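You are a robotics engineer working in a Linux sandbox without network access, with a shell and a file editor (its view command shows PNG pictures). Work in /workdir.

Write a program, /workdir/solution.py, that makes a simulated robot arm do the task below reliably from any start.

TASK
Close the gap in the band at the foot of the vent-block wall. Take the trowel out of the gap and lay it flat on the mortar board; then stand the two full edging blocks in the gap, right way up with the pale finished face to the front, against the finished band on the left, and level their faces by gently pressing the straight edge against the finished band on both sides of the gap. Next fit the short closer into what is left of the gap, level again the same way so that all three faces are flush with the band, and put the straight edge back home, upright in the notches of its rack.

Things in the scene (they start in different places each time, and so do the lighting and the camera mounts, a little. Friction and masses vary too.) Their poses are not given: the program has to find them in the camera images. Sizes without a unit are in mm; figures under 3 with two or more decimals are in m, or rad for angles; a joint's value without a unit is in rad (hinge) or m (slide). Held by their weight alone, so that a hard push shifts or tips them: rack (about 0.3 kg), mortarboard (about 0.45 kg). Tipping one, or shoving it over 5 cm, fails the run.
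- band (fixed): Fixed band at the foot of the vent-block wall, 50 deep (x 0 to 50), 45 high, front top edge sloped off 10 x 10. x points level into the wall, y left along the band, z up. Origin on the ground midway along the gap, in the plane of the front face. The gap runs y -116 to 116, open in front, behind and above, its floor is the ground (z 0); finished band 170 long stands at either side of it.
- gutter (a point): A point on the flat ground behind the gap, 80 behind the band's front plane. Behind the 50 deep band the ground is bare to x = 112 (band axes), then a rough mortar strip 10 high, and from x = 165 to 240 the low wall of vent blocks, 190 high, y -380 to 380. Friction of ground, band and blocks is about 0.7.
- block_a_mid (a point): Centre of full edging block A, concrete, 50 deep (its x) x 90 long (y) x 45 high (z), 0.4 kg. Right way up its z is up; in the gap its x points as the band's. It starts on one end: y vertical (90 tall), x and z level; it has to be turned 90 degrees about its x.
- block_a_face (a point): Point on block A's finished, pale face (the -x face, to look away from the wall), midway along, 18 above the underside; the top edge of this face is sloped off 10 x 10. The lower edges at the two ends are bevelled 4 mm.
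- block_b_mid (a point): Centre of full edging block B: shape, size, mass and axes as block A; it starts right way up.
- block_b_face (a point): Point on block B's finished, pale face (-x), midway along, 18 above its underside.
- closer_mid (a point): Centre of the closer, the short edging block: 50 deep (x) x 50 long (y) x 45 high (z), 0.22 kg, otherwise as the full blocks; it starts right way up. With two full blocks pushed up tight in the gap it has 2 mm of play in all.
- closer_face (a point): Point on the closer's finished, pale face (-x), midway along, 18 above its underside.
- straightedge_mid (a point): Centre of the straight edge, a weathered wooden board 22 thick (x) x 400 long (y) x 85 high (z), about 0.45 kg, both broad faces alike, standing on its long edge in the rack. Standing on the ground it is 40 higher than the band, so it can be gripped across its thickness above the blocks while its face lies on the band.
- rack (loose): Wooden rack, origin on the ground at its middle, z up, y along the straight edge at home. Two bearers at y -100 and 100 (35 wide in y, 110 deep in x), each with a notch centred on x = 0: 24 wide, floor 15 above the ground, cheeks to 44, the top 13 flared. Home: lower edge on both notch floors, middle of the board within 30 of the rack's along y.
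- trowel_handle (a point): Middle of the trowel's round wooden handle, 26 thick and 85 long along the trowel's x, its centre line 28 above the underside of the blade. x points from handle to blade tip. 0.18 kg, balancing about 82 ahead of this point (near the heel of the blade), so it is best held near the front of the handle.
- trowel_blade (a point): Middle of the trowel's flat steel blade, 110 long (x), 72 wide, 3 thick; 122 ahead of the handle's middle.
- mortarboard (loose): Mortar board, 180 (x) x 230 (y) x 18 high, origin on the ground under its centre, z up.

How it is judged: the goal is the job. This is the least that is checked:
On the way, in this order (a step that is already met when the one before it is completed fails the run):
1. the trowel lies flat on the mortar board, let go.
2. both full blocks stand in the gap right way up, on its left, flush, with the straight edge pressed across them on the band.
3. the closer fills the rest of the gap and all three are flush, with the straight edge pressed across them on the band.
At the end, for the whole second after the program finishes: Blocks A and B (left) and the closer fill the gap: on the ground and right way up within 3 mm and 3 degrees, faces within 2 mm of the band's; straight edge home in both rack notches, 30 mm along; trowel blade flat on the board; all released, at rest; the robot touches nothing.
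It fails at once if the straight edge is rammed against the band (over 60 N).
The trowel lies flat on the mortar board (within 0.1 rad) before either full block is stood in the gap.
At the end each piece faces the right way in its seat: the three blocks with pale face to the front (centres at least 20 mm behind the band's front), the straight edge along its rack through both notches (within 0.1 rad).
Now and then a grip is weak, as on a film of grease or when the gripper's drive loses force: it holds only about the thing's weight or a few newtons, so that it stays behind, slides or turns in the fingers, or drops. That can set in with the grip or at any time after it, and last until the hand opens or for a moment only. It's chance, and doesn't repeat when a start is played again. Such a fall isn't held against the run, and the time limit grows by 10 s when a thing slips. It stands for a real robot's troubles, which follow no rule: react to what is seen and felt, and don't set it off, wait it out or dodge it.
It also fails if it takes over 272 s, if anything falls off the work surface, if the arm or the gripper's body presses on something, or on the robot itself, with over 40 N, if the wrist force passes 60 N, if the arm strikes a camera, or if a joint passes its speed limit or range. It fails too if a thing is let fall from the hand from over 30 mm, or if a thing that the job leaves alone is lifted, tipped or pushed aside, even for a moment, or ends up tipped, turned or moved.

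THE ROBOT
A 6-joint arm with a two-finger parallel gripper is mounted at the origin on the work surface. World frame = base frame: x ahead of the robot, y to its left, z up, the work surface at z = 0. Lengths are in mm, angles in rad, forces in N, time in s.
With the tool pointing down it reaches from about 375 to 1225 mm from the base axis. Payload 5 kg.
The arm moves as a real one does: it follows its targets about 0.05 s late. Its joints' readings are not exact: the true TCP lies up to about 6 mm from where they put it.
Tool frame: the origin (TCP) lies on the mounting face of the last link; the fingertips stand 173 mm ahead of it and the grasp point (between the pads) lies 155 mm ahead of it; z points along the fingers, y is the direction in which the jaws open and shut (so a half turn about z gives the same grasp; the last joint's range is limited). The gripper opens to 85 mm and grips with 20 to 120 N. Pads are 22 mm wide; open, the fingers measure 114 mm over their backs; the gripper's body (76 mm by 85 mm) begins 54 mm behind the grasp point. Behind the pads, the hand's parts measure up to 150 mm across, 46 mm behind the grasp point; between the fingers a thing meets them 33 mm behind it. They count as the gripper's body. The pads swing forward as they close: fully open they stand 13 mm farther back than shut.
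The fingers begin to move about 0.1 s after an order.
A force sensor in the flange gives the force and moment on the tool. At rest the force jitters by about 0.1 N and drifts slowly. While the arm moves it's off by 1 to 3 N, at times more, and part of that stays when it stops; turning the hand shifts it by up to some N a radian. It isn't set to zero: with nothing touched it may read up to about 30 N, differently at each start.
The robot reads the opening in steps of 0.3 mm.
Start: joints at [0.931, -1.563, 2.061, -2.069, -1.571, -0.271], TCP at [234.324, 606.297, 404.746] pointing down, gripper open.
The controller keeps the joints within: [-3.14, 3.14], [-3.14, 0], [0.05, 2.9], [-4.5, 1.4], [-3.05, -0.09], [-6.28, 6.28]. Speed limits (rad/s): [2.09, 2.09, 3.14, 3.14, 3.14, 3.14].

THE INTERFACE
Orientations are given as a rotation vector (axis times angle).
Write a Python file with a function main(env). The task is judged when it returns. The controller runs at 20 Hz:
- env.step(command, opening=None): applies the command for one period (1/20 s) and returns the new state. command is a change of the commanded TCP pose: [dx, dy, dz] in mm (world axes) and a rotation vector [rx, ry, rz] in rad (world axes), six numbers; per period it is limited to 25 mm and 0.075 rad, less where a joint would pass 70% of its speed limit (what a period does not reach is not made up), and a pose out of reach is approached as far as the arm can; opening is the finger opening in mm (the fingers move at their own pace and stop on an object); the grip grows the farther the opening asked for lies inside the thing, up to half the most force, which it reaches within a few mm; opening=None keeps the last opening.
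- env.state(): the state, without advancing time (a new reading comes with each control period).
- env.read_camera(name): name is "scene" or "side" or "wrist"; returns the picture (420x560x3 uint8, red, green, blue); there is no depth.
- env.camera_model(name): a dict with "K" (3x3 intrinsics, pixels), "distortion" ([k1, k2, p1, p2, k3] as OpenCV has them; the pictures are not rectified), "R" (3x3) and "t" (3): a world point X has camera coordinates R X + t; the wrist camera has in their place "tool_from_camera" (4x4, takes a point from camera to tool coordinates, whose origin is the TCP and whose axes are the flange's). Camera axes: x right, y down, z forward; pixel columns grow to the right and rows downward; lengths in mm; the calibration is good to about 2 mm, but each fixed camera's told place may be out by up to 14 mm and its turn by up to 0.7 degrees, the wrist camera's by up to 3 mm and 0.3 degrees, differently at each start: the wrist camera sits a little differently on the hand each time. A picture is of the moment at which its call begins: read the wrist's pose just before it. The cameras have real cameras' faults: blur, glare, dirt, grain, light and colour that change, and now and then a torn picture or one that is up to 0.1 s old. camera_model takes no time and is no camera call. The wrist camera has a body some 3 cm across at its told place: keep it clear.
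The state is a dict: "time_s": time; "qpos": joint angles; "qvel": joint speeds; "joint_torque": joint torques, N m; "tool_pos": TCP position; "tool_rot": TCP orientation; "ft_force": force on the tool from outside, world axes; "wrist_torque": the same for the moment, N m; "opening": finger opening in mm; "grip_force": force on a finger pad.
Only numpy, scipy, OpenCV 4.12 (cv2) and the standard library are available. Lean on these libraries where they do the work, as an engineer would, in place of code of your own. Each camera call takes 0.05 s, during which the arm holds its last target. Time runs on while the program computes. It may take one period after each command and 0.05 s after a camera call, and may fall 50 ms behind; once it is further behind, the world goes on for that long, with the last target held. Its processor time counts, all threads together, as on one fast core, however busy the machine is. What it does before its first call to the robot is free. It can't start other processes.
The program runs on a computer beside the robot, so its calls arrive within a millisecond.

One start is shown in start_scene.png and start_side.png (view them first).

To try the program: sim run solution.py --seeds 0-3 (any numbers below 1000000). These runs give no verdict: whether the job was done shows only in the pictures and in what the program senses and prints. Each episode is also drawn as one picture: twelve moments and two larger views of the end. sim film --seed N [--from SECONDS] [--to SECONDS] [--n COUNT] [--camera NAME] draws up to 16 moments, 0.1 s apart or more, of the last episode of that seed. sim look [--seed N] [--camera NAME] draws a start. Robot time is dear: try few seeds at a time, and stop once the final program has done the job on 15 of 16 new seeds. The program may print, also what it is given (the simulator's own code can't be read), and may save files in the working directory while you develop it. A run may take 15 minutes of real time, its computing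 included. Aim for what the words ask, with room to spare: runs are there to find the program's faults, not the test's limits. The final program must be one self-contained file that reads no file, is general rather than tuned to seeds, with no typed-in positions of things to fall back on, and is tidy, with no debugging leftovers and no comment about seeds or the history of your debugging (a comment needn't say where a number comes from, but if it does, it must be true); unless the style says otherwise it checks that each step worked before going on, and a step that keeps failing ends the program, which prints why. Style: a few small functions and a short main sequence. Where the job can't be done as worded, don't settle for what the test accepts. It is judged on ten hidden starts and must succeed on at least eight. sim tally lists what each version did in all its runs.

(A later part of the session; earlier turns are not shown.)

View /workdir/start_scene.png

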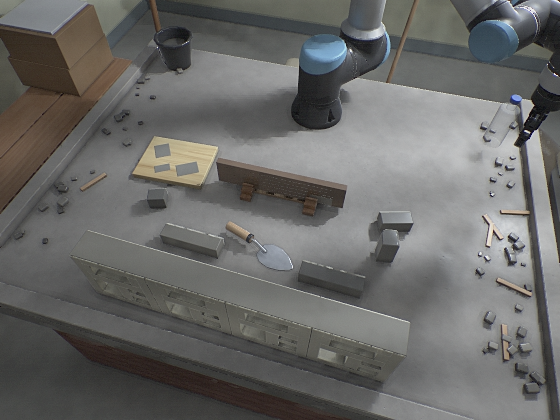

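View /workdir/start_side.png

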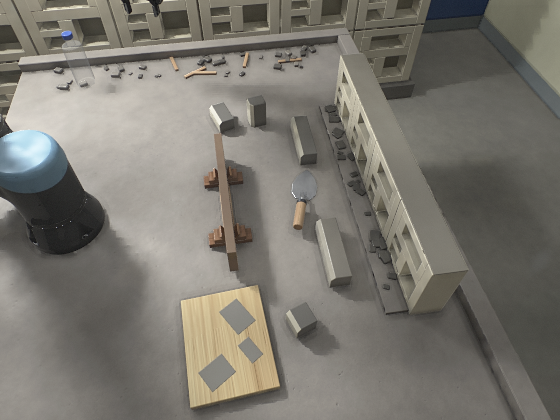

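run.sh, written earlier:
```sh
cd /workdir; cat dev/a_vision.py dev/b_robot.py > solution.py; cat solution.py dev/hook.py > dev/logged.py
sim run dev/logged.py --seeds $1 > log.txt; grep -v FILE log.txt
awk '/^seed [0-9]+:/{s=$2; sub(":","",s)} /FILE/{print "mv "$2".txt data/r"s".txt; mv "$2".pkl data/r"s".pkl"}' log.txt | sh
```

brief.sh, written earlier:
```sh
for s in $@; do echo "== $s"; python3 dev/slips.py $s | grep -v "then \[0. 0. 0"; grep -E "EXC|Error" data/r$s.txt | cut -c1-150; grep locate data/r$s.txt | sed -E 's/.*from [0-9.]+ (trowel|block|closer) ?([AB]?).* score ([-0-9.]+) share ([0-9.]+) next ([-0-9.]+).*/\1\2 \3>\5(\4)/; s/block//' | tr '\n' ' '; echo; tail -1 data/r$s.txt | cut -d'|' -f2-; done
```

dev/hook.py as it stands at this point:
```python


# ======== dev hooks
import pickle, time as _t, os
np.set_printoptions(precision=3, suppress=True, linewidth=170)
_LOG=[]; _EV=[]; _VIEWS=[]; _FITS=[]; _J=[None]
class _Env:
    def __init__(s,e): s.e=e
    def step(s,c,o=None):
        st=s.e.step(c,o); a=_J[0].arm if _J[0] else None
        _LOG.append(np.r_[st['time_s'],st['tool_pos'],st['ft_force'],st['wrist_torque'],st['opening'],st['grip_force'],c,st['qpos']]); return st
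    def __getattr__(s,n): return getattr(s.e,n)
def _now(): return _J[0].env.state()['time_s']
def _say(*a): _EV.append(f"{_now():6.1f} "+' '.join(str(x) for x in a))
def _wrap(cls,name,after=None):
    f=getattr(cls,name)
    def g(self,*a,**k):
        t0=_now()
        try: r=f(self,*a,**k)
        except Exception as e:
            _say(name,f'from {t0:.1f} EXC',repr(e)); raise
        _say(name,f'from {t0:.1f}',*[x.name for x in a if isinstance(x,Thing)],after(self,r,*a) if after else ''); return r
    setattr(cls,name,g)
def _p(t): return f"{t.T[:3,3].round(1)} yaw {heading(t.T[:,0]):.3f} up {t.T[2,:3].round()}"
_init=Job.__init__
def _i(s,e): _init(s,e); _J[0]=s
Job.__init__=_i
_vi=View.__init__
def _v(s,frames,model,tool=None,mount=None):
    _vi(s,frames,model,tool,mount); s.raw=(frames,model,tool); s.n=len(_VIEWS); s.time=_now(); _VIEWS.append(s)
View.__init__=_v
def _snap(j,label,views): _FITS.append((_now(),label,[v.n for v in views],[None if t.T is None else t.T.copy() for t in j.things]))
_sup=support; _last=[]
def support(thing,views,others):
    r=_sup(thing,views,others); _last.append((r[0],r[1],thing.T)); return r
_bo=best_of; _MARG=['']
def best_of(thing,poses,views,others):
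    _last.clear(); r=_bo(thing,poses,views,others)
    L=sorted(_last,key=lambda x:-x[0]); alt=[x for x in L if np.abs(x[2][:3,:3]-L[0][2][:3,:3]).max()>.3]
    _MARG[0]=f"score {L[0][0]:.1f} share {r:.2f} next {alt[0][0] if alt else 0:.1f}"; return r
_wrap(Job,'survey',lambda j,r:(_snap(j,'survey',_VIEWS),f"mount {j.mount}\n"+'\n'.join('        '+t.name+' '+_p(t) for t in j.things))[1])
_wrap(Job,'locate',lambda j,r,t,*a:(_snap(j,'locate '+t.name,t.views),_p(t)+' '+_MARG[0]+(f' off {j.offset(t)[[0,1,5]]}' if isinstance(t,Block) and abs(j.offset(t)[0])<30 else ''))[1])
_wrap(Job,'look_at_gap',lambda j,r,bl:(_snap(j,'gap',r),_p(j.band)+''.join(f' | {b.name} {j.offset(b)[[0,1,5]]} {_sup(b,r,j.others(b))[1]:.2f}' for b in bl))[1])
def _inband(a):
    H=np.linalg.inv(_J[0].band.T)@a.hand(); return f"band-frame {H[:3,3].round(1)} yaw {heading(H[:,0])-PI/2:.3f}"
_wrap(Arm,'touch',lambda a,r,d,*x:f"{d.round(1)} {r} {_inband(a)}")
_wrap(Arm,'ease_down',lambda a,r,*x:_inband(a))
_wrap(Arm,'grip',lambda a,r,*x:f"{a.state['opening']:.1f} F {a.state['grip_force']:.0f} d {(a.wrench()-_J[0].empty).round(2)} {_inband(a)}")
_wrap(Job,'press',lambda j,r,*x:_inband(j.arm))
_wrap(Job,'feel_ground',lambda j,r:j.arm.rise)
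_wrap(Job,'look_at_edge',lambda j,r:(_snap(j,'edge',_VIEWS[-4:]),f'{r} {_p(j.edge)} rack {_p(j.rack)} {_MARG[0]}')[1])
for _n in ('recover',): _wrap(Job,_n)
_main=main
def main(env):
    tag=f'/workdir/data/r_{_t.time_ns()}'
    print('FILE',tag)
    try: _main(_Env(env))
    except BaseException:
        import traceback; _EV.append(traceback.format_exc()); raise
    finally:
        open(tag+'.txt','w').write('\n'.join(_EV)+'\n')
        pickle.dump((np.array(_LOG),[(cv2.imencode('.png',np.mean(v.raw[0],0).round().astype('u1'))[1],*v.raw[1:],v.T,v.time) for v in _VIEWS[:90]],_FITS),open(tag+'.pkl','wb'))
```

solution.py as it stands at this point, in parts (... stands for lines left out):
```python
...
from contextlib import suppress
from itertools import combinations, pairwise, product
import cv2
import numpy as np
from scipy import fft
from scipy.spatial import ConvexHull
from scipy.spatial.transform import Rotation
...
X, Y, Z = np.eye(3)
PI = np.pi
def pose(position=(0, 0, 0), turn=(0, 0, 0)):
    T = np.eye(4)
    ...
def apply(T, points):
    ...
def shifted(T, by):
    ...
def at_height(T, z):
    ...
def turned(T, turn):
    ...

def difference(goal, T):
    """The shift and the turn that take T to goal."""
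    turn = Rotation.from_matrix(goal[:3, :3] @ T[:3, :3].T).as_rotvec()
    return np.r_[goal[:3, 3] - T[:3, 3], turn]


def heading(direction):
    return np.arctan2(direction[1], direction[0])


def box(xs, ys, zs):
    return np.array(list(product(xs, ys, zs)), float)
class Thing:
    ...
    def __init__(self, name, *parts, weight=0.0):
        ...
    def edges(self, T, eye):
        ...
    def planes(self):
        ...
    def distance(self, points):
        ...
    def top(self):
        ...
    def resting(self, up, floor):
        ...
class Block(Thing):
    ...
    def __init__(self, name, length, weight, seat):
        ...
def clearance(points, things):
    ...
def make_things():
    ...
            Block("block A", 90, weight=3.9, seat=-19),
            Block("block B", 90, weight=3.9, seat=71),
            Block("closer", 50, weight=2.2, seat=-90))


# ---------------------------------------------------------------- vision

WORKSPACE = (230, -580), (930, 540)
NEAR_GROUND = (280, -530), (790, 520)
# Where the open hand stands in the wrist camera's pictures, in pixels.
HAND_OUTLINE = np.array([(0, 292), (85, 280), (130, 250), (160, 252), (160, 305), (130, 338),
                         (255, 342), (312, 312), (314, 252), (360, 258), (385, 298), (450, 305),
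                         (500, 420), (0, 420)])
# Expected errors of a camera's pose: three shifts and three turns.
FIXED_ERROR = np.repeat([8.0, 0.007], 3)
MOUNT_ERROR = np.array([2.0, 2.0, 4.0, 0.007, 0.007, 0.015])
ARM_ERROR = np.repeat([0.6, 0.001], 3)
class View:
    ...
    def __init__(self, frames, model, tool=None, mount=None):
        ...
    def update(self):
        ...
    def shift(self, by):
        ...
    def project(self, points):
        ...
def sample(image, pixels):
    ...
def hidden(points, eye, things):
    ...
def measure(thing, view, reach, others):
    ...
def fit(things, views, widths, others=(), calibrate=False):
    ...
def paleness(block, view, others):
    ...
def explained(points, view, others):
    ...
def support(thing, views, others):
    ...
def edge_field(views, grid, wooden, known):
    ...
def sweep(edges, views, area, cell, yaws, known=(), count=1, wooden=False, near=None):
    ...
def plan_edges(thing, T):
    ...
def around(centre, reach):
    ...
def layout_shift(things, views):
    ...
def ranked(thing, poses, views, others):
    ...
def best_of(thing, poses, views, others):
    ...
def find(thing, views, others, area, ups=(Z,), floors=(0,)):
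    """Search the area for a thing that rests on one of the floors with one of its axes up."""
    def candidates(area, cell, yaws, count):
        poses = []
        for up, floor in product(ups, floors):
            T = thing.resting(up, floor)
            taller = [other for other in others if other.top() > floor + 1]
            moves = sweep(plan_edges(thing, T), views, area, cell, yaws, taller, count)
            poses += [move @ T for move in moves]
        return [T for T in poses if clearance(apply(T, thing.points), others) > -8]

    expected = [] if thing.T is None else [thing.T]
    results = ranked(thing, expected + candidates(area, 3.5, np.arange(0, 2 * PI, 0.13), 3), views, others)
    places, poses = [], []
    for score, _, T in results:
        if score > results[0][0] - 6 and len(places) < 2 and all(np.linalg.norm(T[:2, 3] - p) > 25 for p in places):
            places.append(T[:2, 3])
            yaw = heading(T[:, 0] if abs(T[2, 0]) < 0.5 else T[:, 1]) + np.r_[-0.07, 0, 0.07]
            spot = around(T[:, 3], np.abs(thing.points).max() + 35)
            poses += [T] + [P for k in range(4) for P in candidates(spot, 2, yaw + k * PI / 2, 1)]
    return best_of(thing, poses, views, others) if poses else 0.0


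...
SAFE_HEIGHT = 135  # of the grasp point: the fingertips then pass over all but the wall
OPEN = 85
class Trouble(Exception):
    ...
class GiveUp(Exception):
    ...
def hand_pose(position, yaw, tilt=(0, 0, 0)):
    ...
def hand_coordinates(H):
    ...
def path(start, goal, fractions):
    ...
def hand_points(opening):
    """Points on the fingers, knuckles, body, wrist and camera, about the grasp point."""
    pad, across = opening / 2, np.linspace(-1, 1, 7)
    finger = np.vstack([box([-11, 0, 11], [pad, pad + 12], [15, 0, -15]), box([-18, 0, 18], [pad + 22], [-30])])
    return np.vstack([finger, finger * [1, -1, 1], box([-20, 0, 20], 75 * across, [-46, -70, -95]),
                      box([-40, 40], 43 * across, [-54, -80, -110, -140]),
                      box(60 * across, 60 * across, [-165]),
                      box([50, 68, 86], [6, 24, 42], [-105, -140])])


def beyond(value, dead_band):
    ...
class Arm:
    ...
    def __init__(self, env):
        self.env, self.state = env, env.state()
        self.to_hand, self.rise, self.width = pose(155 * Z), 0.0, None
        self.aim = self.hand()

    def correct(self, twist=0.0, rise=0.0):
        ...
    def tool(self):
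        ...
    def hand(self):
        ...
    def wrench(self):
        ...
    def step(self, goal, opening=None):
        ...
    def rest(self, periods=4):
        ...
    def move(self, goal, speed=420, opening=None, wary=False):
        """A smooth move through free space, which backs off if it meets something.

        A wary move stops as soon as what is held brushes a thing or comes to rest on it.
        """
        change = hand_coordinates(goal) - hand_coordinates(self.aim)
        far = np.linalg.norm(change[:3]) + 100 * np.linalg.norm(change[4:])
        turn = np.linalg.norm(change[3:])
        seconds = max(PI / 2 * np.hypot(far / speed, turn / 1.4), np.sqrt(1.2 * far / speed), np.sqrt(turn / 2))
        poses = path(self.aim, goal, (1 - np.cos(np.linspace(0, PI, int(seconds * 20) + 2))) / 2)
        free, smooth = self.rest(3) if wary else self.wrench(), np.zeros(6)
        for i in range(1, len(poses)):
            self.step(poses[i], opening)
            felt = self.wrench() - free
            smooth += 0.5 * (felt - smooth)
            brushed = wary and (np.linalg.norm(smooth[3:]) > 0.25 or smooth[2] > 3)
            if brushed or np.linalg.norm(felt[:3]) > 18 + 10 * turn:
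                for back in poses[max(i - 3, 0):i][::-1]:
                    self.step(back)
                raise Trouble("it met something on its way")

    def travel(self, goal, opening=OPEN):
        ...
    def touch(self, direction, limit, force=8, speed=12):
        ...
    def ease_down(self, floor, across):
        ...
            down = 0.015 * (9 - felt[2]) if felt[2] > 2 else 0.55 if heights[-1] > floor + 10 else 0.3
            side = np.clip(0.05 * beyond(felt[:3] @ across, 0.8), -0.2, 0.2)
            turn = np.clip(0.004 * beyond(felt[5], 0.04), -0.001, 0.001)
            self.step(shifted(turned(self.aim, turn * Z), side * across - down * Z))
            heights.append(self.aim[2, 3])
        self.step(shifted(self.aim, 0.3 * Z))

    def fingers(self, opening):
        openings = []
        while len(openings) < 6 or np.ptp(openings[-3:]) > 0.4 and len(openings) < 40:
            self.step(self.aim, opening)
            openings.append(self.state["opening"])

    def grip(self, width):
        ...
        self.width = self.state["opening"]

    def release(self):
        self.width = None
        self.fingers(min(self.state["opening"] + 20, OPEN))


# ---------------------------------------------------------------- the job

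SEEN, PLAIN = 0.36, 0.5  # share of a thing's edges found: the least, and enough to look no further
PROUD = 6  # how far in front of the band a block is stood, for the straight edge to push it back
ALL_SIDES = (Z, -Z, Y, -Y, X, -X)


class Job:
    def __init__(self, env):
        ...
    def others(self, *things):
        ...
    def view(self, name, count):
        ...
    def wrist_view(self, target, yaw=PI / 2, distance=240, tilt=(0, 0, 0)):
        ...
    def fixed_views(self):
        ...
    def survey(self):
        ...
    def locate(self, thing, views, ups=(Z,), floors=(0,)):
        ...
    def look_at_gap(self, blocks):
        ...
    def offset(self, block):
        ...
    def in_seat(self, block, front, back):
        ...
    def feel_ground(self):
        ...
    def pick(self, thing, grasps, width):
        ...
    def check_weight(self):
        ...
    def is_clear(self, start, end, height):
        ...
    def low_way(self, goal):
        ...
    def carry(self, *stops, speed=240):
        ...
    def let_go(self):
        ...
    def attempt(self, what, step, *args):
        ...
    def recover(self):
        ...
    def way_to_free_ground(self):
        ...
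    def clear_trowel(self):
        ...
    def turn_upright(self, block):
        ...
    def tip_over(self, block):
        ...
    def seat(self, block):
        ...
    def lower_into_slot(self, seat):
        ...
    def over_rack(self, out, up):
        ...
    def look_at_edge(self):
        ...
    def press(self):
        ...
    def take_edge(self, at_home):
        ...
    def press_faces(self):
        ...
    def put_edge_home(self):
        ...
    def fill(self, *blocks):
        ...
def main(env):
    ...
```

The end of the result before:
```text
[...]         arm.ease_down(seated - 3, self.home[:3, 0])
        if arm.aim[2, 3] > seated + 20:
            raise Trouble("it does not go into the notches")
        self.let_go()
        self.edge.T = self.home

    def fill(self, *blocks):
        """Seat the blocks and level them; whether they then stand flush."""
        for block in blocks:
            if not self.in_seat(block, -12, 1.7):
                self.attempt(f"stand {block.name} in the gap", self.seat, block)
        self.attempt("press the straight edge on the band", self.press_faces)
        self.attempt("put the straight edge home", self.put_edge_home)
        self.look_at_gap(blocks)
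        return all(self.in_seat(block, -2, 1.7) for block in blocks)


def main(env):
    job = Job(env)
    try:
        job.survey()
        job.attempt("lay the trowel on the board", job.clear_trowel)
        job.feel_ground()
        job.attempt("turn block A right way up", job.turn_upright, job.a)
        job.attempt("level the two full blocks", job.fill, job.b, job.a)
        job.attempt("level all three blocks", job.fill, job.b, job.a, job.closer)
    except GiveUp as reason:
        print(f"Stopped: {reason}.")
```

```bash
cd /workdir; python3 - <<'E'
s=open('dev/b_robot.py').read()
def rep(a,b,new):
    global s
    i=s.index(a); j=s.index(b,i) if b else len(s); s=s[:i]+new+s[j:]
rep("# ---------------------------------------------------------------- the job",None,'''# ---------------------------------------------------------------- looking

SEEN, PLAIN = 0.36, 0.5  # share of a thing's edges found: the least, and enough to look no further
ALL_SIDES = (Z, -Z, Y, -Y, X, -X)


class Site:
    """Keeps track of where the things are."""

    def __init__(self, env):
        self.env, self.arm = env, Arm(env)
        self.things = make_things()
        self.band, self.board, self.edge, self.rack, self.trowel, self.a, self.b, self.closer = self.things
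        self.mount, self.fixed = np.zeros(6), []
        self.home = None  # the straight edge's pose in its rack

    def others(self, *things):
        return [thing for thing in self.things if thing not in things and thing.T is not None]

    def view(self, name, count):
        wrist = (self.arm.tool(), self.mount) if name == "wrist" else ()
        frames = [self.env.read_camera(name) for _ in range(count)]
        return View(frames, self.env.camera_model(name), *wrist)

    def wrist_view(self, target, distance, yaw=PI / 2, tilt=(0, 0, 0)):
        self.arm.travel(hand_pose(target, yaw, tilt) @ pose(-CAMERA - distance * Z))
        self.arm.rest(5)
        return self.view("wrist", 3)

    def fixed_views(self):
        views = [self.view("side", 4), self.view("scene", 4)]
        for view, first in zip(views, self.fixed):
            view.correction = first.correction
            view.update()
        return views

    def survey(self):
        """Find the large things, correct the cameras by them, then find the small things."""
        self.find_large_things()
        views = self.calibrate()
        self.find_small_things(views)
        for thing in self.things:
            thing.views = list(views)
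            if thing.T is None or support(thing, views, self.others(thing))[1] < SEEN:
                raise GiveUp(f"the {thing.name} cannot be made out in the pictures")
        fit(self.things, views, [1.5, 1, 1], calibrate=True)
        # The camera's mount is truer in yaw than the joints' readings, so the twist is the hand's.
        self.arm.correct(twist=self.mount[5])

    def find_large_things(self):
        band, board, edge, rack = self.things[:4]
        side, scene = self.fixed = [self.view("side", 6), self.view("scene", 6)]
        yaws, origin = np.arange(-PI / 2, PI / 2, 0.025), np.eye(4)
        best_of(band, sweep(plan_edges(band, origin), [side], WORKSPACE, 4, yaws / 3, count=3), [side], [])
        board.T = sweep(plan_edges(board, origin), [side], WORKSPACE, 4, yaws, wooden=True)[0]
        fit([band, board], [side], [2.5, 1.5, 1])
        scene.shift(-layout_shift([band, board], [scene]))
        fit([band, board], self.fixed, [2.5, 2, 1.5, 1], calibrate=True)
        racked = np.vstack([plan_edges(rack, origin), plan_edges(edge, pose(15 * Z))])
        poses = sweep(racked, self.fixed, WORKSPACE, 4, yaws, [band, board], count=3, wooden=True)
        best_of(rack, poses, self.fixed, [band, board])
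        edge.T = at_height(rack.T, 15)

    def calibrate(self):
        """Pass over the site with the wrist camera and make all the views agree on the large things."""
        stops = (-130, 350, 1.57), (-70, 130, 2.4), (-150, -330, 3.14), (-70, -60, 1.57)
        wrist = [self.wrist_view(apply(self.band.T, (x, y, 30)), 380, yaw) for x, y, yaw in stops]
        large, views = self.things[:4], self.fixed + wrist
        shift = layout_shift(large, wrist)
        for thing in large:
            thing.T = shifted(thing.T, shift)
        for view in self.fixed:
            view.shift(shift)
        fit(large, views, [4, 3, 2.5, 2, 1.5, 1], calibrate=True)
        slid = [self.edge.T @ pose(Y * along) for along in range(-32, 33, 8)]
        best_of(self.edge, slid, views, self.others(self.edge))
        return views

    def find_small_things(self, views):
        footprint = Thing("ground under the rack", box([-55, 55], [-117, 117], [-20, 20]))
        footprint.T = self.rack.T
        for thing, ups in ((self.trowel, [Z]), (self.closer, [Z]), (self.a, [Y, -Y]), (self.b, [Z])):
            find(thing, views, [footprint, *self.others(thing)], OPEN_GROUND, ups)

    def locate(self, thing, views, ups=(Z,), floors=(0,)):
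        """Find a thing near where it should be or, failing that, anywhere."""
        thing.views += views
        others, expected = self.others(thing), thing.T
        spot = around(thing.T[:, 3], np.abs(thing.points).max() + 70)
        if find(thing, thing.views, others, spot, ups, floors) < PLAIN:
            ups = ALL_SIDES if isinstance(thing, Block) else ups
            if find(thing, thing.views, others, OPEN_GROUND, ups, floors) < SEEN:
                thing.T = expected
                raise Trouble("it cannot be made out in the pictures")

    def look_at_block(self, block):
        """Look at a block from the front and from above, and settle which way it lies."""
        target, up = block.T[:3, 3], block.T[2, :3].round()
        views = [self.wrist_view(target, 290, tilt=-0.45 * Y), self.wrist_view(target, 240)]
        ups, floors = ([up, -up], [0]) if block.sure else (ALL_SIDES, [0, 45])
        self.locate(block, views + self.fixed_views(), ups, floors)

    def look_at_gap(self, blocks):
        """Measure the blocks in the gap against the finished band beside them."""
        middle = np.mean([block.seat for block in blocks])
        views = [self.wrist_view(apply(self.band.T, (20, middle, 30)), 270)] + self.fixed_views()
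        fit([self.band], views, [2.5, 1.5, 1], self.others(self.band))
        pieces = Thing("band without the wall", *self.band.parts[:2])
        pieces.T = self.band.T
        fit([pieces, *blocks], views, [4, 2.5, 1.5, 1, 1], self.others(self.band, *blocks))
        self.band.T = pieces.T
        return views

    def look_at_edge(self):
        """Measure the straight edge and its rack afresh; whether it is at home."""
        edge, rack, others = self.edge, self.rack, self.others(self.edge)
        views = [self.wrist_view(apply(edge.T, (0, y, 85)), 280) for y in (-70, 130)] + self.fixed_views()
        fit([rack], views, [2.5, 1.5, 1], self.others(rack))
        poses = [at_height(edge.T, floor) @ pose(x * X) for floor in (0, 15) for x in (0, -8, 8, -16, 16)]
        if best_of(edge, poses, views, others) < PLAIN:
            yaws = np.arange(-0.4, 0.4, 0.02)
            poses = sweep(plan_edges(edge, np.eye(4)), views, WORKSPACE, 3, yaws, count=4, wooden=True)
            if best_of(edge, [edge.T, *poses], views, others) < SEEN:
                raise GiveUp("the straight edge is nowhere upright, and the hand cannot span it lying")
        in_rack = at_height(rack.T, 15)
        at_home = (np.abs(relative(edge.T, in_rack)[:3]) < [9, 24, 1]).all()
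        if at_home:
            self.home = edge.T
        elif self.home is None or (np.abs(relative(self.home, in_rack)[[0, 5]]) > [4, 0.04]).any():
            self.home = in_rack
        return at_home

    def seat_pose(self, block, proud=0):
        return self.band.T @ pose((25 - proud, block.seat, 22.5))

    def in_seat(self, block, front, back):
        """Whether a block stands in its place, its face between `front` and `back` of the band's."""
        off = relative(block.T, self.seat_pose(block))
        return front < off[0] < back and (np.abs(off[1:]) < [4, 1, 0.06, 0.06, 0.06]).all()


# ---------------------------------------------------------------- handling

class Handler(Site):
    """Picks things up, carries them, and puts them down safely when something goes wrong."""

    def __init__(self, env):
        super().__init__(env)
        self.held, self.empty = None, None

    def feel_ground(self):
        """Touch the ground in the empty gap to learn the hand's true height."""
        self.arm.travel(hand_pose(apply(self.band.T, (0, 0, 28)), PI / 2), opening=0)
        if not self.arm.touch(-Z, 22, force=5, speed=10):
            raise GiveUp("the ground is not where it should be")
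        self.arm.correct(rise=18 - self.arm.hand()[2, 3])

    def pick(self, thing, grasps, width):
        """Grip the thing by the first of the grasps (poses in its frame) that has room."""
        hand, others = hand_points(width + 22), self.others(thing)
        room = [min(clearance(apply(thing.T @ grasp, hand), others), 5) for grasp in grasps]
        if max(room) < -3:
            raise Trouble("there is no room for the hand")
        thing.grasp = grasps[np.argmax(room)]
        self.arm.travel(thing.T @ thing.grasp, width + 22)
        self.empty = self.arm.rest()
        self.held, thing.views, thing.sure = thing, [], True
        self.arm.grip(width)

    def held_pose(self):
        return self.arm.aim @ np.linalg.inv(self.held.grasp)

    def check_weight(self):
        load = self.arm.rest() - self.empty
        blade_trails = self.held is self.trowel and load[3:] @ self.held_pose()[:3, 1] < 0.04
        if -load[2] < 0.5 * self.held.weight or blade_trails:
            raise Trouble("it does not hang from the hand")

    def is_clear(self, start, end, height):
        """Whether the hand and what it holds can go between two poses at this height."""
        held = apply(np.linalg.inv(self.held.grasp), self.held.points)
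        points = np.vstack([hand_points(self.arm.width), held])
        level = path(at_height(start, height), at_height(end, height), np.linspace(0, 1, 30))
        swept = np.vstack([apply(H, points) for H in level])
        return swept[:, 2].min() > 8 and all(thing.distance(swept) > 8 for thing in self.others(self.held))

    def low_way(self, goal):
        """The stops to the goal, with one on the way if that keeps the held block near the ground."""
        start, grasp = self.arm.aim, self.held.grasp
        height, side = (goal @ grasp)[2, 3] + 10, np.sign((start - goal)[1, 3])
        detours = [self.band.T @ pose((x, side * y, 22.5)) for y in (280, 220, 340, 420) for x in (-70, -110)]
        for way in [[goal]] + [[detour, goal] for detour in detours]:
            if all(self.is_clear(a, b, height) for a, b in pairwise([start, *(T @ grasp for T in way)])):
                return way
        return [goal]

    def carry(self, *stops, gently=False):
        """Take what is held over each stop, as low as is clear, and rest it on the last."""
        arm, thing = self.arm, self.held
        for stop in stops:
            end = stop @ thing.grasp
            heights = end[2, 3] + np.arange(10, 150, 5)
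            height = next((h for h in heights if self.is_clear(arm.aim, end, h)), heights[-1])
            if height > arm.aim[2, 3]:
                arm.move(at_height(arm.aim, height), 150)
            if stop is stops[0]:
                self.check_weight()
            wary = gently and stop is stops[-1]
            arm.move(at_height(end, arm.aim[2, 3]), 100 if wary else 240, wary=wary)
        if not arm.touch(-Z, arm.aim[2, 3] - end[2, 3] + 7) or arm.aim[2, 3] > end[2, 3] + 7:
            raise Trouble("it slid in the fingers")
        thing.grasp = np.linalg.inv(stops[-1]) @ arm.aim

    def over_rack(self, out, up):
        """The hand's pose that holds the straight edge so far out of, and above, its home."""
        return self.home @ pose((out, 0, up)) @ self.edge.grasp

    def down_the_bearers(self):
        """Follow the bearers' steps down, so that the fingers would still guide a sliding board."""
        way = (self.over_rack(88, -3) - self.arm.aim)[:3, 3]
        length = np.linalg.norm(way) + 1e-6
        return not self.arm.touch(way / length, length, force=6, speed=20)

    def let_go(self):
        """Open the hand, and expect what it held to lie under it."""
        moved = difference(self.held_pose(), self.held.T)
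        self.held.T = shifted(turned(self.held.T, moved[5] * Z), (*moved[:2], 0))
        self.held = None
        self.arm.release()

    def move_to_free_ground(self):
        """Take what is held off the rack's cheeks, or off the band, to where it can stand."""
        arm = self.arm
        if self.held is self.edge and (out := relative(arm.aim, self.home)[0]) < 85:
            if out > 24:
                arm.move(at_height(self.over_rack(max(out, 42), 0), arm.aim[2, 3]), 50)
                self.down_the_bearers()
            arm.move(at_height(self.over_rack(88 if out > 24 else 0, 0), arm.aim[2, 3]), 50)
        depth, along, height = relative(arm.aim, self.band.T)[:3]
        if depth > -40 and abs(along) < 150 and height > 60:
            arm.move(shifted(arm.aim, self.band.T[:3, 0] * (-43 - depth)), 50)

    def recover(self):
        """Put down whatever is still in the hand."""
        with suppress(Trouble):
            if self.arm.width is not None:
                self.move_to_free_ground()
        with suppress(Trouble):
            if self.arm.width is not None:
                self.arm.touch(-Z, apply(self.held_pose(), self.held.points)[:, 2].min() + 3)
        if self.held is not None:
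            self.held.sure = False
            self.let_go()

    def attempt(self, what, step, *args):
        """Run a step until it reports its work done, and give up if it keeps failing."""
        for _ in range(7):
            try:
                if step(*args):
                    print(f"{self.arm.state['time_s']:5.1f} s  done: {what}")
                    return
            except Trouble as trouble:
                print(f"{self.arm.state['time_s']:5.1f} s  {what}: {trouble}")
                self.recover()
        raise GiveUp(f"could not {what}")


# ---------------------------------------------------------------- the job

PROUD = 6  # how far in front of the band a block is stood, for the straight edge to push it back


class Job(Handler):
    """The steps. Those run by `attempt` return True only once they have seen or felt their work done."""

    def clear_trowel(self):
        trowel, board = self.trowel, self.board
        view = self.wrist_view(apply(trowel.T, (50, 0, 20)), 290)
        self.locate(trowel, [view] + self.fixed_views(), floors=(0, 18))
        if (np.abs(relative(trowel.T @ pose(122 * X), at_height(board.T, 18))[:3]) < [45, 55, 1]).all():
            return True
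        self.pick(trowel, [hand_pose((x, 0, 30), 0) for x in (25, 12, 0)], 26)
        goal = board.T @ pose((0, -100, 18), Z * PI / 2)
        beside = self.band.T @ pose((-65, relative(goal, self.band.T)[1], 18), Z * PI / 2)
        self.carry(beside, goal, gently=True)
        self.let_go()
        trowel.T = goal
        return False

    def turn_upright(self, block):
        self.look_at_block(block)
        if block.T[2, 2] > 0.9:
            return True
        self.tip_over(block)
        return False

    def tip_over(self, block):
        """Turn a block by a quarter, towards right way up, and set it down on free ground.

        The hand comes slanting onto the edge between the present top and the next one.
        """
        up = block.T[2, :3].round()
        new_up = Z if up[1] or (up[0] and block is self.closer) else Y
        jaws, back = np.cross(up, new_up), (up + new_up) / np.sqrt(2)
        grasp = np.eye(4)
        grasp[:3] = np.c_[np.cross(back, jaws), jaws, -back, (up + new_up) * block.half - 24 * back]
        grasps = [grasp, grasp @ pose(turn=Z * PI)]
        grasps.sort(key=lambda G: abs(hand_coordinates(block.T @ G)[3] - PI / 2))
        self.pick(block, grasps, 2 * block.half @ abs(jaws))
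        tipped = at_height(block.T @ pose(turn=-jaws * PI / 2), block.half @ new_up)
        points = np.vstack([block.points, apply(block.grasp, hand_points(72))])
        spots = [shifted(tipped, (dx, dy, 0)) for dx, dy in product(range(-120, 121, 20), repeat=2)]
        goal = max(spots, key=lambda T: min(clearance(apply(T, points), self.others(block)), 40)
                   - 0.15 * np.linalg.norm(T - tipped))
        self.carry(goal)
        self.let_go()
        block.T = goal

    def seat(self, block):
        if block is self.closer and not self.a.sure:
            self.attempt("push block A up to the left again", self.seat, self.a)
        if np.linalg.norm(relative(block.T, self.seat_pose(block))[:2]) < 20:
            self.locate(block, self.look_at_gap([block]))
            if block.sure and self.in_seat(block, -12, 1):
                return True
        if self.turn_upright(block):
            self.stand_in_gap(block)
        return False

    def stand_in_gap(self, block):
        """Stand an upright block in its place, tight to the left and a little proud of the band."""
        arm, seat = self.arm, self.seat_pose(block, PROUD)
        sides = (0,) if block is self.closer else (0, 15, -15)
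        self.pick(block, [hand_pose((0, y, z), PI / 2) for y in sides for z in (5, 9, 13, 17)], 50)
        if self.in_seat(block, -25, 25):
            arm.move(seat @ pose((0, relative(block.T, seat)[1], 4)) @ block.grasp, 30)
        elif block is self.closer:
            self.lower_into_slot(block, seat)
        else:
            self.carry(*self.low_way(seat @ pose((-62, -8, 0))))
            arm.move(seat @ pose((-62, -8, 4)) @ block.grasp, 60)
            arm.move(seat @ pose((0, -8, 4)) @ block.grasp, 70, wary=True)
        if block is not self.closer and not arm.touch(seat[:3, 1], 16, force=7):
            raise Trouble("it met nothing on its left")
        arm.touch(-Z, relative(self.held_pose(), seat)[2] + 3)
        self.let_go()
        block.T = seat

    def lower_into_slot(self, block, seat):
        """Lower the held block between its neighbours, trying to either side if it lands on one."""
        arm = self.arm
        self.carry(*self.low_way(seat @ pose((-62, 0, 0))))
        arm.move(seat @ pose((-62, 0, 53)) @ block.grasp, 120)
        self.check_weight()
        arm.move(seat @ pose((0, 0, 53)) @ block.grasp, 70, wary=True)
        seated = (seat @ block.grasp)[2, 3]
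        for side in (0, 2, -2, 4, -4):
            arm.move(at_height(seat @ pose(side * Y) @ block.grasp, arm.aim[2, 3]), 30)
            arm.ease_down(seated + 2, seat[:3, 1])
            if arm.aim[2, 3] < seated + 30:
                return
            arm.move(shifted(arm.aim, 8 * Z), 60)
        self.a.sure = False
        raise Trouble("it does not go into the gap")

    def take_edge(self, at_home):
        """Grip the straight edge at its middle, and lift it out if it is in the rack."""
        self.pick(self.edge, [hand_pose((0, 0, 64), PI / 2)], 22)
        if at_home:
            self.arm.move(self.over_rack(0, 39), 100)
            self.check_weight()
            self.arm.move(self.over_rack(42, 39), 70, wary=True)
            if not self.down_the_bearers():
                raise Trouble("it came down on the rack")

    def press_faces(self):
        self.take_edge(self.look_at_edge())
        self.carry(self.band.T @ pose((-11 - PROUD - 10, 0, 0)), gently=True)
        self.arm.move(shifted(self.arm.aim, 4 * Z), 60)
        if not self.arm.press(self.band.T[:3, 0], 30):
            raise Trouble("the straight edge did not settle on the band")
        return True

    def put_edge_home(self):
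        arm = self.arm
        if self.held is None:
            if self.look_at_edge():
                return True
            self.take_edge(at_home=False)
        self.carry(self.home @ pose((90, 0, -15)), gently=True)
        arm.move(self.over_rack(88, -3), 80)
        for out in (42, 0):
            self.check_weight()
            arm.move(self.over_rack(out, 39), 70, wary=True)
        seated = self.over_rack(0, 0)[2, 3]
        arm.ease_down(seated - 3, self.home[:3, 0])
        if arm.aim[2, 3] > seated + 20:
            raise Trouble("it does not go into the notches")
        self.let_go()
        self.edge.T = self.home
        return False

    def fill(self, *blocks):
        """Seat the blocks that are not yet in place and level them all; whether they stand flush."""
        for block in blocks:
            if not self.in_seat(block, -12, 1.7):
                self.attempt(f"stand {block.name} in the gap", self.seat, block)
        self.attempt("press the straight edge on the band", self.press_faces)
        self.attempt("put the straight edge home", self.put_edge_home)
        self.look_at_gap(blocks)
        return all(self.in_seat(block, -2, 1.7) for block in blocks)


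def main(env):
    job = Job(env)
    try:
        job.survey()
        job.attempt("lay the trowel on the board", job.clear_trowel)
        job.feel_ground()
        job.attempt("turn block A right way up", job.turn_upright, job.a)
        job.attempt("level the two full blocks", job.fill, job.b, job.a)
        job.attempt("level all three blocks", job.fill, job.b, job.a, job.closer)
    except (GiveUp, Trouble) as reason:
        print(f"Stopped: {reason}.")
''')
s=s.replace('''    def fingers(self''','''    def press(self, direction, limit):
        """Press a held board on with 16 N, letting it turn until it bears evenly; whether it did."""
        free, start, steady = self.rest(), self.aim[:3, 3], 0
        for _ in range(240):
            felt = self.wrench() - free
            force, moment = -felt[:3] @ direction, felt[5]
            steady = steady + 1 if force > 13 and abs(moment) < 0.4 else 0
            prised_open = self.state["opening"] > self.width + 3
            if steady == 15 or prised_open or (self.aim[:3, 3] - start) @ direction > limit:
                break
            ahead = direction * np.clip(0.03 * (16 - force), -0.3, 0.4)
            self.step(shifted(turned(self.aim, Z * np.clip(0.001 * moment, -0.002, 0.002)), ahead))
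        for _ in range(8):
            self.step(shifted(self.aim, -0.6 * direction))
        self.move(shifted(self.aim, -16 * direction), 40)
        return steady == 15

    def fingers(self''')
s=s.replace("OPEN = 85\n","OPEN = 85\nCAMERA = np.array([68, 24, -123])  # about where the wrist camera sits, from the grasp point\n").replace("box([50, 68, 86], [6, 24, 42], [-105, -140])","CAMERA + box([-18, 0, 18], [-18, 0, 18], [-18, 18])")
s=s.replace('''        seconds = max(PI / 2 * np.hypot(far / speed, turn / 1.4), np.sqrt(1.2 * far / speed), np.sqrt(turn / 2))
''','''        cruising = PI / 2 * np.hypot(far / speed, turn / 1.4)
        seconds = max(cruising, np.sqrt(1.2 * far / speed), np.sqrt(turn / 2))
''').replace('''    finger = np.vstack([box([-11, 0, 11], [pad, pad + 12], [15, 0, -15]), box([-18, 0, 18], [pad + 22], [-30])])''','''    finger = np.vstack([box([-11, 0, 11], [pad, pad + 12], [15, 0, -15]),
                        box([-18, 0, 18], [pad + 22], [-30])])''').replace("while len(openings) < 6 or np.ptp(openings[-3:]) > 0.4 and len(openings) < 40:","while len(openings) < 6 or (np.ptp(openings[-3:]) > 0.4 and len(openings) < 40):")
s=s.replace('''        self.to_hand, self.rise, self.width = pose(155 * Z), 0.0, None
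''','''        self.to_hand, self.rise = pose(155 * Z), 0.0
        self.width = None  # of what the fingers hold
''')
open('dev/b_robot.py','w').write(s)
s=open('dev/a_vision.py').read()
s=s.replace("NEAR_GROUND = (280, -530), (790, 520)","OPEN_GROUND = (280, -530), (790, 520)").replace("WORKSPACE = (230","# Corners of the areas that are searched for the large things and for the small ones.\nWORKSPACE = (230")
s=s.replace('''def heading(''','''def relative(T, frame):
    """The shift and the turn of T from `frame`, in the frame's axes."""
    return difference(np.linalg.inv(frame) @ T, np.eye(4))


def heading(''')
s=s.replace('''        if score > results[0][0] - 6 and len(places) < 2 and all(np.linalg.norm(T[:2, 3] - p) > 25 for p in places):
''','''        elsewhere = all(np.linalg.norm(T[:2, 3] - place) > 25 for place in places)
        if elsewhere and len(places) < 2 and score > results[0][0] - 6:
''')
open('dev/a_vision.py','w').write(s)
s=open('dev/hook.py').read()
s=s.replace("_wrap(Job,'press',lambda j,r,*x:_inband(j.arm))","_wrap(Arm,'press',lambda a,r,*x:f'{r} '+_inband(a))\nJob.offset=lambda j,b:relative(b.T,j.seat_pose(b))")
s=s.replace("_main=main",'''_mv=Arm.move
def _move(a,goal,speed=420,opening=None,wary=False):
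    n=len(_LOG); _mv(a,goal,speed,opening,wary)
    if wary:
        W=np.array(_LOG[n:])[:,4:10]; free=W[1:3].mean(0); sm=np.zeros(6); m=[0,0]
        for w in W[3:]: sm+=.5*(w-free-sm); m=np.maximum(m,[np.linalg.norm(sm[3:]),sm[2]])
        _say('wary',speed,m)
Arm.move=_move
_cw=Job.check_weight
def _c(j):
    _cw(j); l=np.mean(_LOG[-2:],0)[4:10]-j.empty; _say('weight',j.held.name,round(-l[2]/j.held.weight,2),round(l[3:]@j.held_pose()[:3,1],3))
Job.check_weight=_c
_main=main''')
open('dev/hook.py','w').write(s)
E
sh dev/run.sh 12-15 | grep -vE "drawn|done: [^l]|printed"; sh dev/brief.sh 12 13 14 15; for s in 12 13 14 15; do grep -E "wary" data/r$s.txt | cut -c13- | tr '\n' ' '; echo; grep weight data/r$s.txt | cut -c15- | tr '\n' ','; echo; done; awk 'length>110' solution.py; wc -l solution.py
```

```text
seed 12: ran (14.32 s, 4.22 s of it while the program computed)
  peaks (forces smoothed over 0.04 s; joint_speed as a share of its limit): {'wrist_N': 1.32, 'joint_speed': 0.48}
    Stopped: the block B cannot be made out in the pictures.
seed 13: ran (212.94 s, 15.44 s of it while the program computed)
  peaks (forces smoothed over 0.04 s; joint_speed as a share of its limit): {'wrist_N': 18.34, 'joint_speed': 0.46}
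     23.1 s  lay the trowel on the board: it met something on its way
     42.9 s  lay the trowel on the board: the fingers closed to 21, not to 26
     58.6 s  done: lay the trowel on the board
    152.9 s  done: level the two full blocks
    209.7 s  done: level all three blocks
seed 14: stopped at 49.24 s: the force at the wrist passed 60 N (49.24 s, 32.16 s of it while the program computed)
  peaks (forces smoothed over 0.04 s; joint_speed as a share of its limit): {'wrist_N': 65.05, 'joint_speed': 0.46}
     14.1 s  lay the trowel on the board: it cannot be made out in the pictures
     18.9 s  lay the trowel on the board: it cannot be made out in the pictures
     24.8 s  lay the trowel on the board: it cannot be made out in the pictures
     32.2 s  lay the trowel on the board: it cannot be made out in the pictures
seed 15: ran (14.17 s, 4.02 s of it while the program computed)
  peaks (forces smoothed over 0.04 s; joint_speed as a share of its limit): {'wrist_N': 1.29, 'joint_speed': 0.48}
    Stopped: the trowel cannot be made out in the pictures.
4 run
== 12
  12.9 survey from 0.0 EXC GiveUp('the block B cannot be made out in the pictures')

  12.9 survey from 0.0 EXC GiveUp('the block B cannot be made out in the pictures')
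== 13
  42.9 grip from 42.5 EXC Trouble('the fingers closed to 21, not to 26')
trowel 34.1>1.9(0.54) trowel 11.7>2.0(0.49) trowel 8.7>3.8(0.45) trowel 9.1>-0.5(0.48) A 42.7>30.9(0.72) A 32.9>17.0(0.77) B 53.5>28.5(0.70) B 20.4>13.1(0.81) A 67.5>33.9(0.77) A 20.0>14.6(0.80) closer 40.1>21.7(0.63) closer 11.0>6.0(0.78) 
 block B [ 0.489  2.165 -0.039] 0.76 | block A [-0.291 -0.755  0.005] 0.81 | closer [-0.431  1.787 -0.006] 0.81
== 14
  18.6 locate from 14.6 EXC Trouble('it cannot be made out in the pictures')
  24.5 locate from 19.4 EXC Trouble('it cannot be made out in the pictures')
  31.9 locate from 25.3 EXC Trouble('it cannot be made out in the pictures')
  38.1 locate from 32.8 EXC Trouble('it cannot be made out in the pictures')
  18.6 locate from 14.6 EXC Trouble('it cannot be made out in the pictures')   24.5 locate from 19.4 EXC Trouble('it cannot be made out in the pictures')   31.9 locate from 25.3 EXC Trouble('it cannot be made out in the pictures')   38.1 locate from 32.8 EXC Trouble('it cannot be made out in the pictures') trowel 10.1>8.9(0.40) 

== 15
  12.8 survey from 0.0 EXC GiveUp('the trowel cannot be made out in the pictures')

  12.8 survey from 0.0 EXC GiveUp('the trowel cannot be made out in the pictures')


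100 [0.144 0.085] 70 [0.051 0.396] 70 [0.055 0.946] 70 [0.07  0.571] 100 [0.079 0.   ] 100 [0.084 0.351] 70 [0.039 0.818] 70 [0.071 0.324] 70 [0.047 0.939] 70 [0.071 0.554] 100 [0.078 0.   ] 100 [0.087 0.388] 70 [0.035 0.671] 70 [0.074 0.789] 
trowel 1.19 0.076,trowel 1.35 0.058,block A 0.93 -0.002,block B 1.05 0.002,block A 1.13 0.009,straight edge 1.2 0.003,straight edge 0.92 -0.003,straight edge 1.11 0.002,straight edge 1.26 -0.007,straight edge 1.17 -0.005,closer 1.14 0.007,closer 1.37 0.117,straight edge 1.38 0.003,straight edge 1.21 -0.001,straight edge 1.28 -0.002,straight edge 1.34 0.0,straight edge 1.36 -0.002,
OG); _mv(a,goal,speed,opening,wary) 



        corners = np.vstack([box([-25, 25], [4 - end, end - 4], [-22.5]), box([-25, 25], [-end, end], [-18.5]),
1043 solution.py
```

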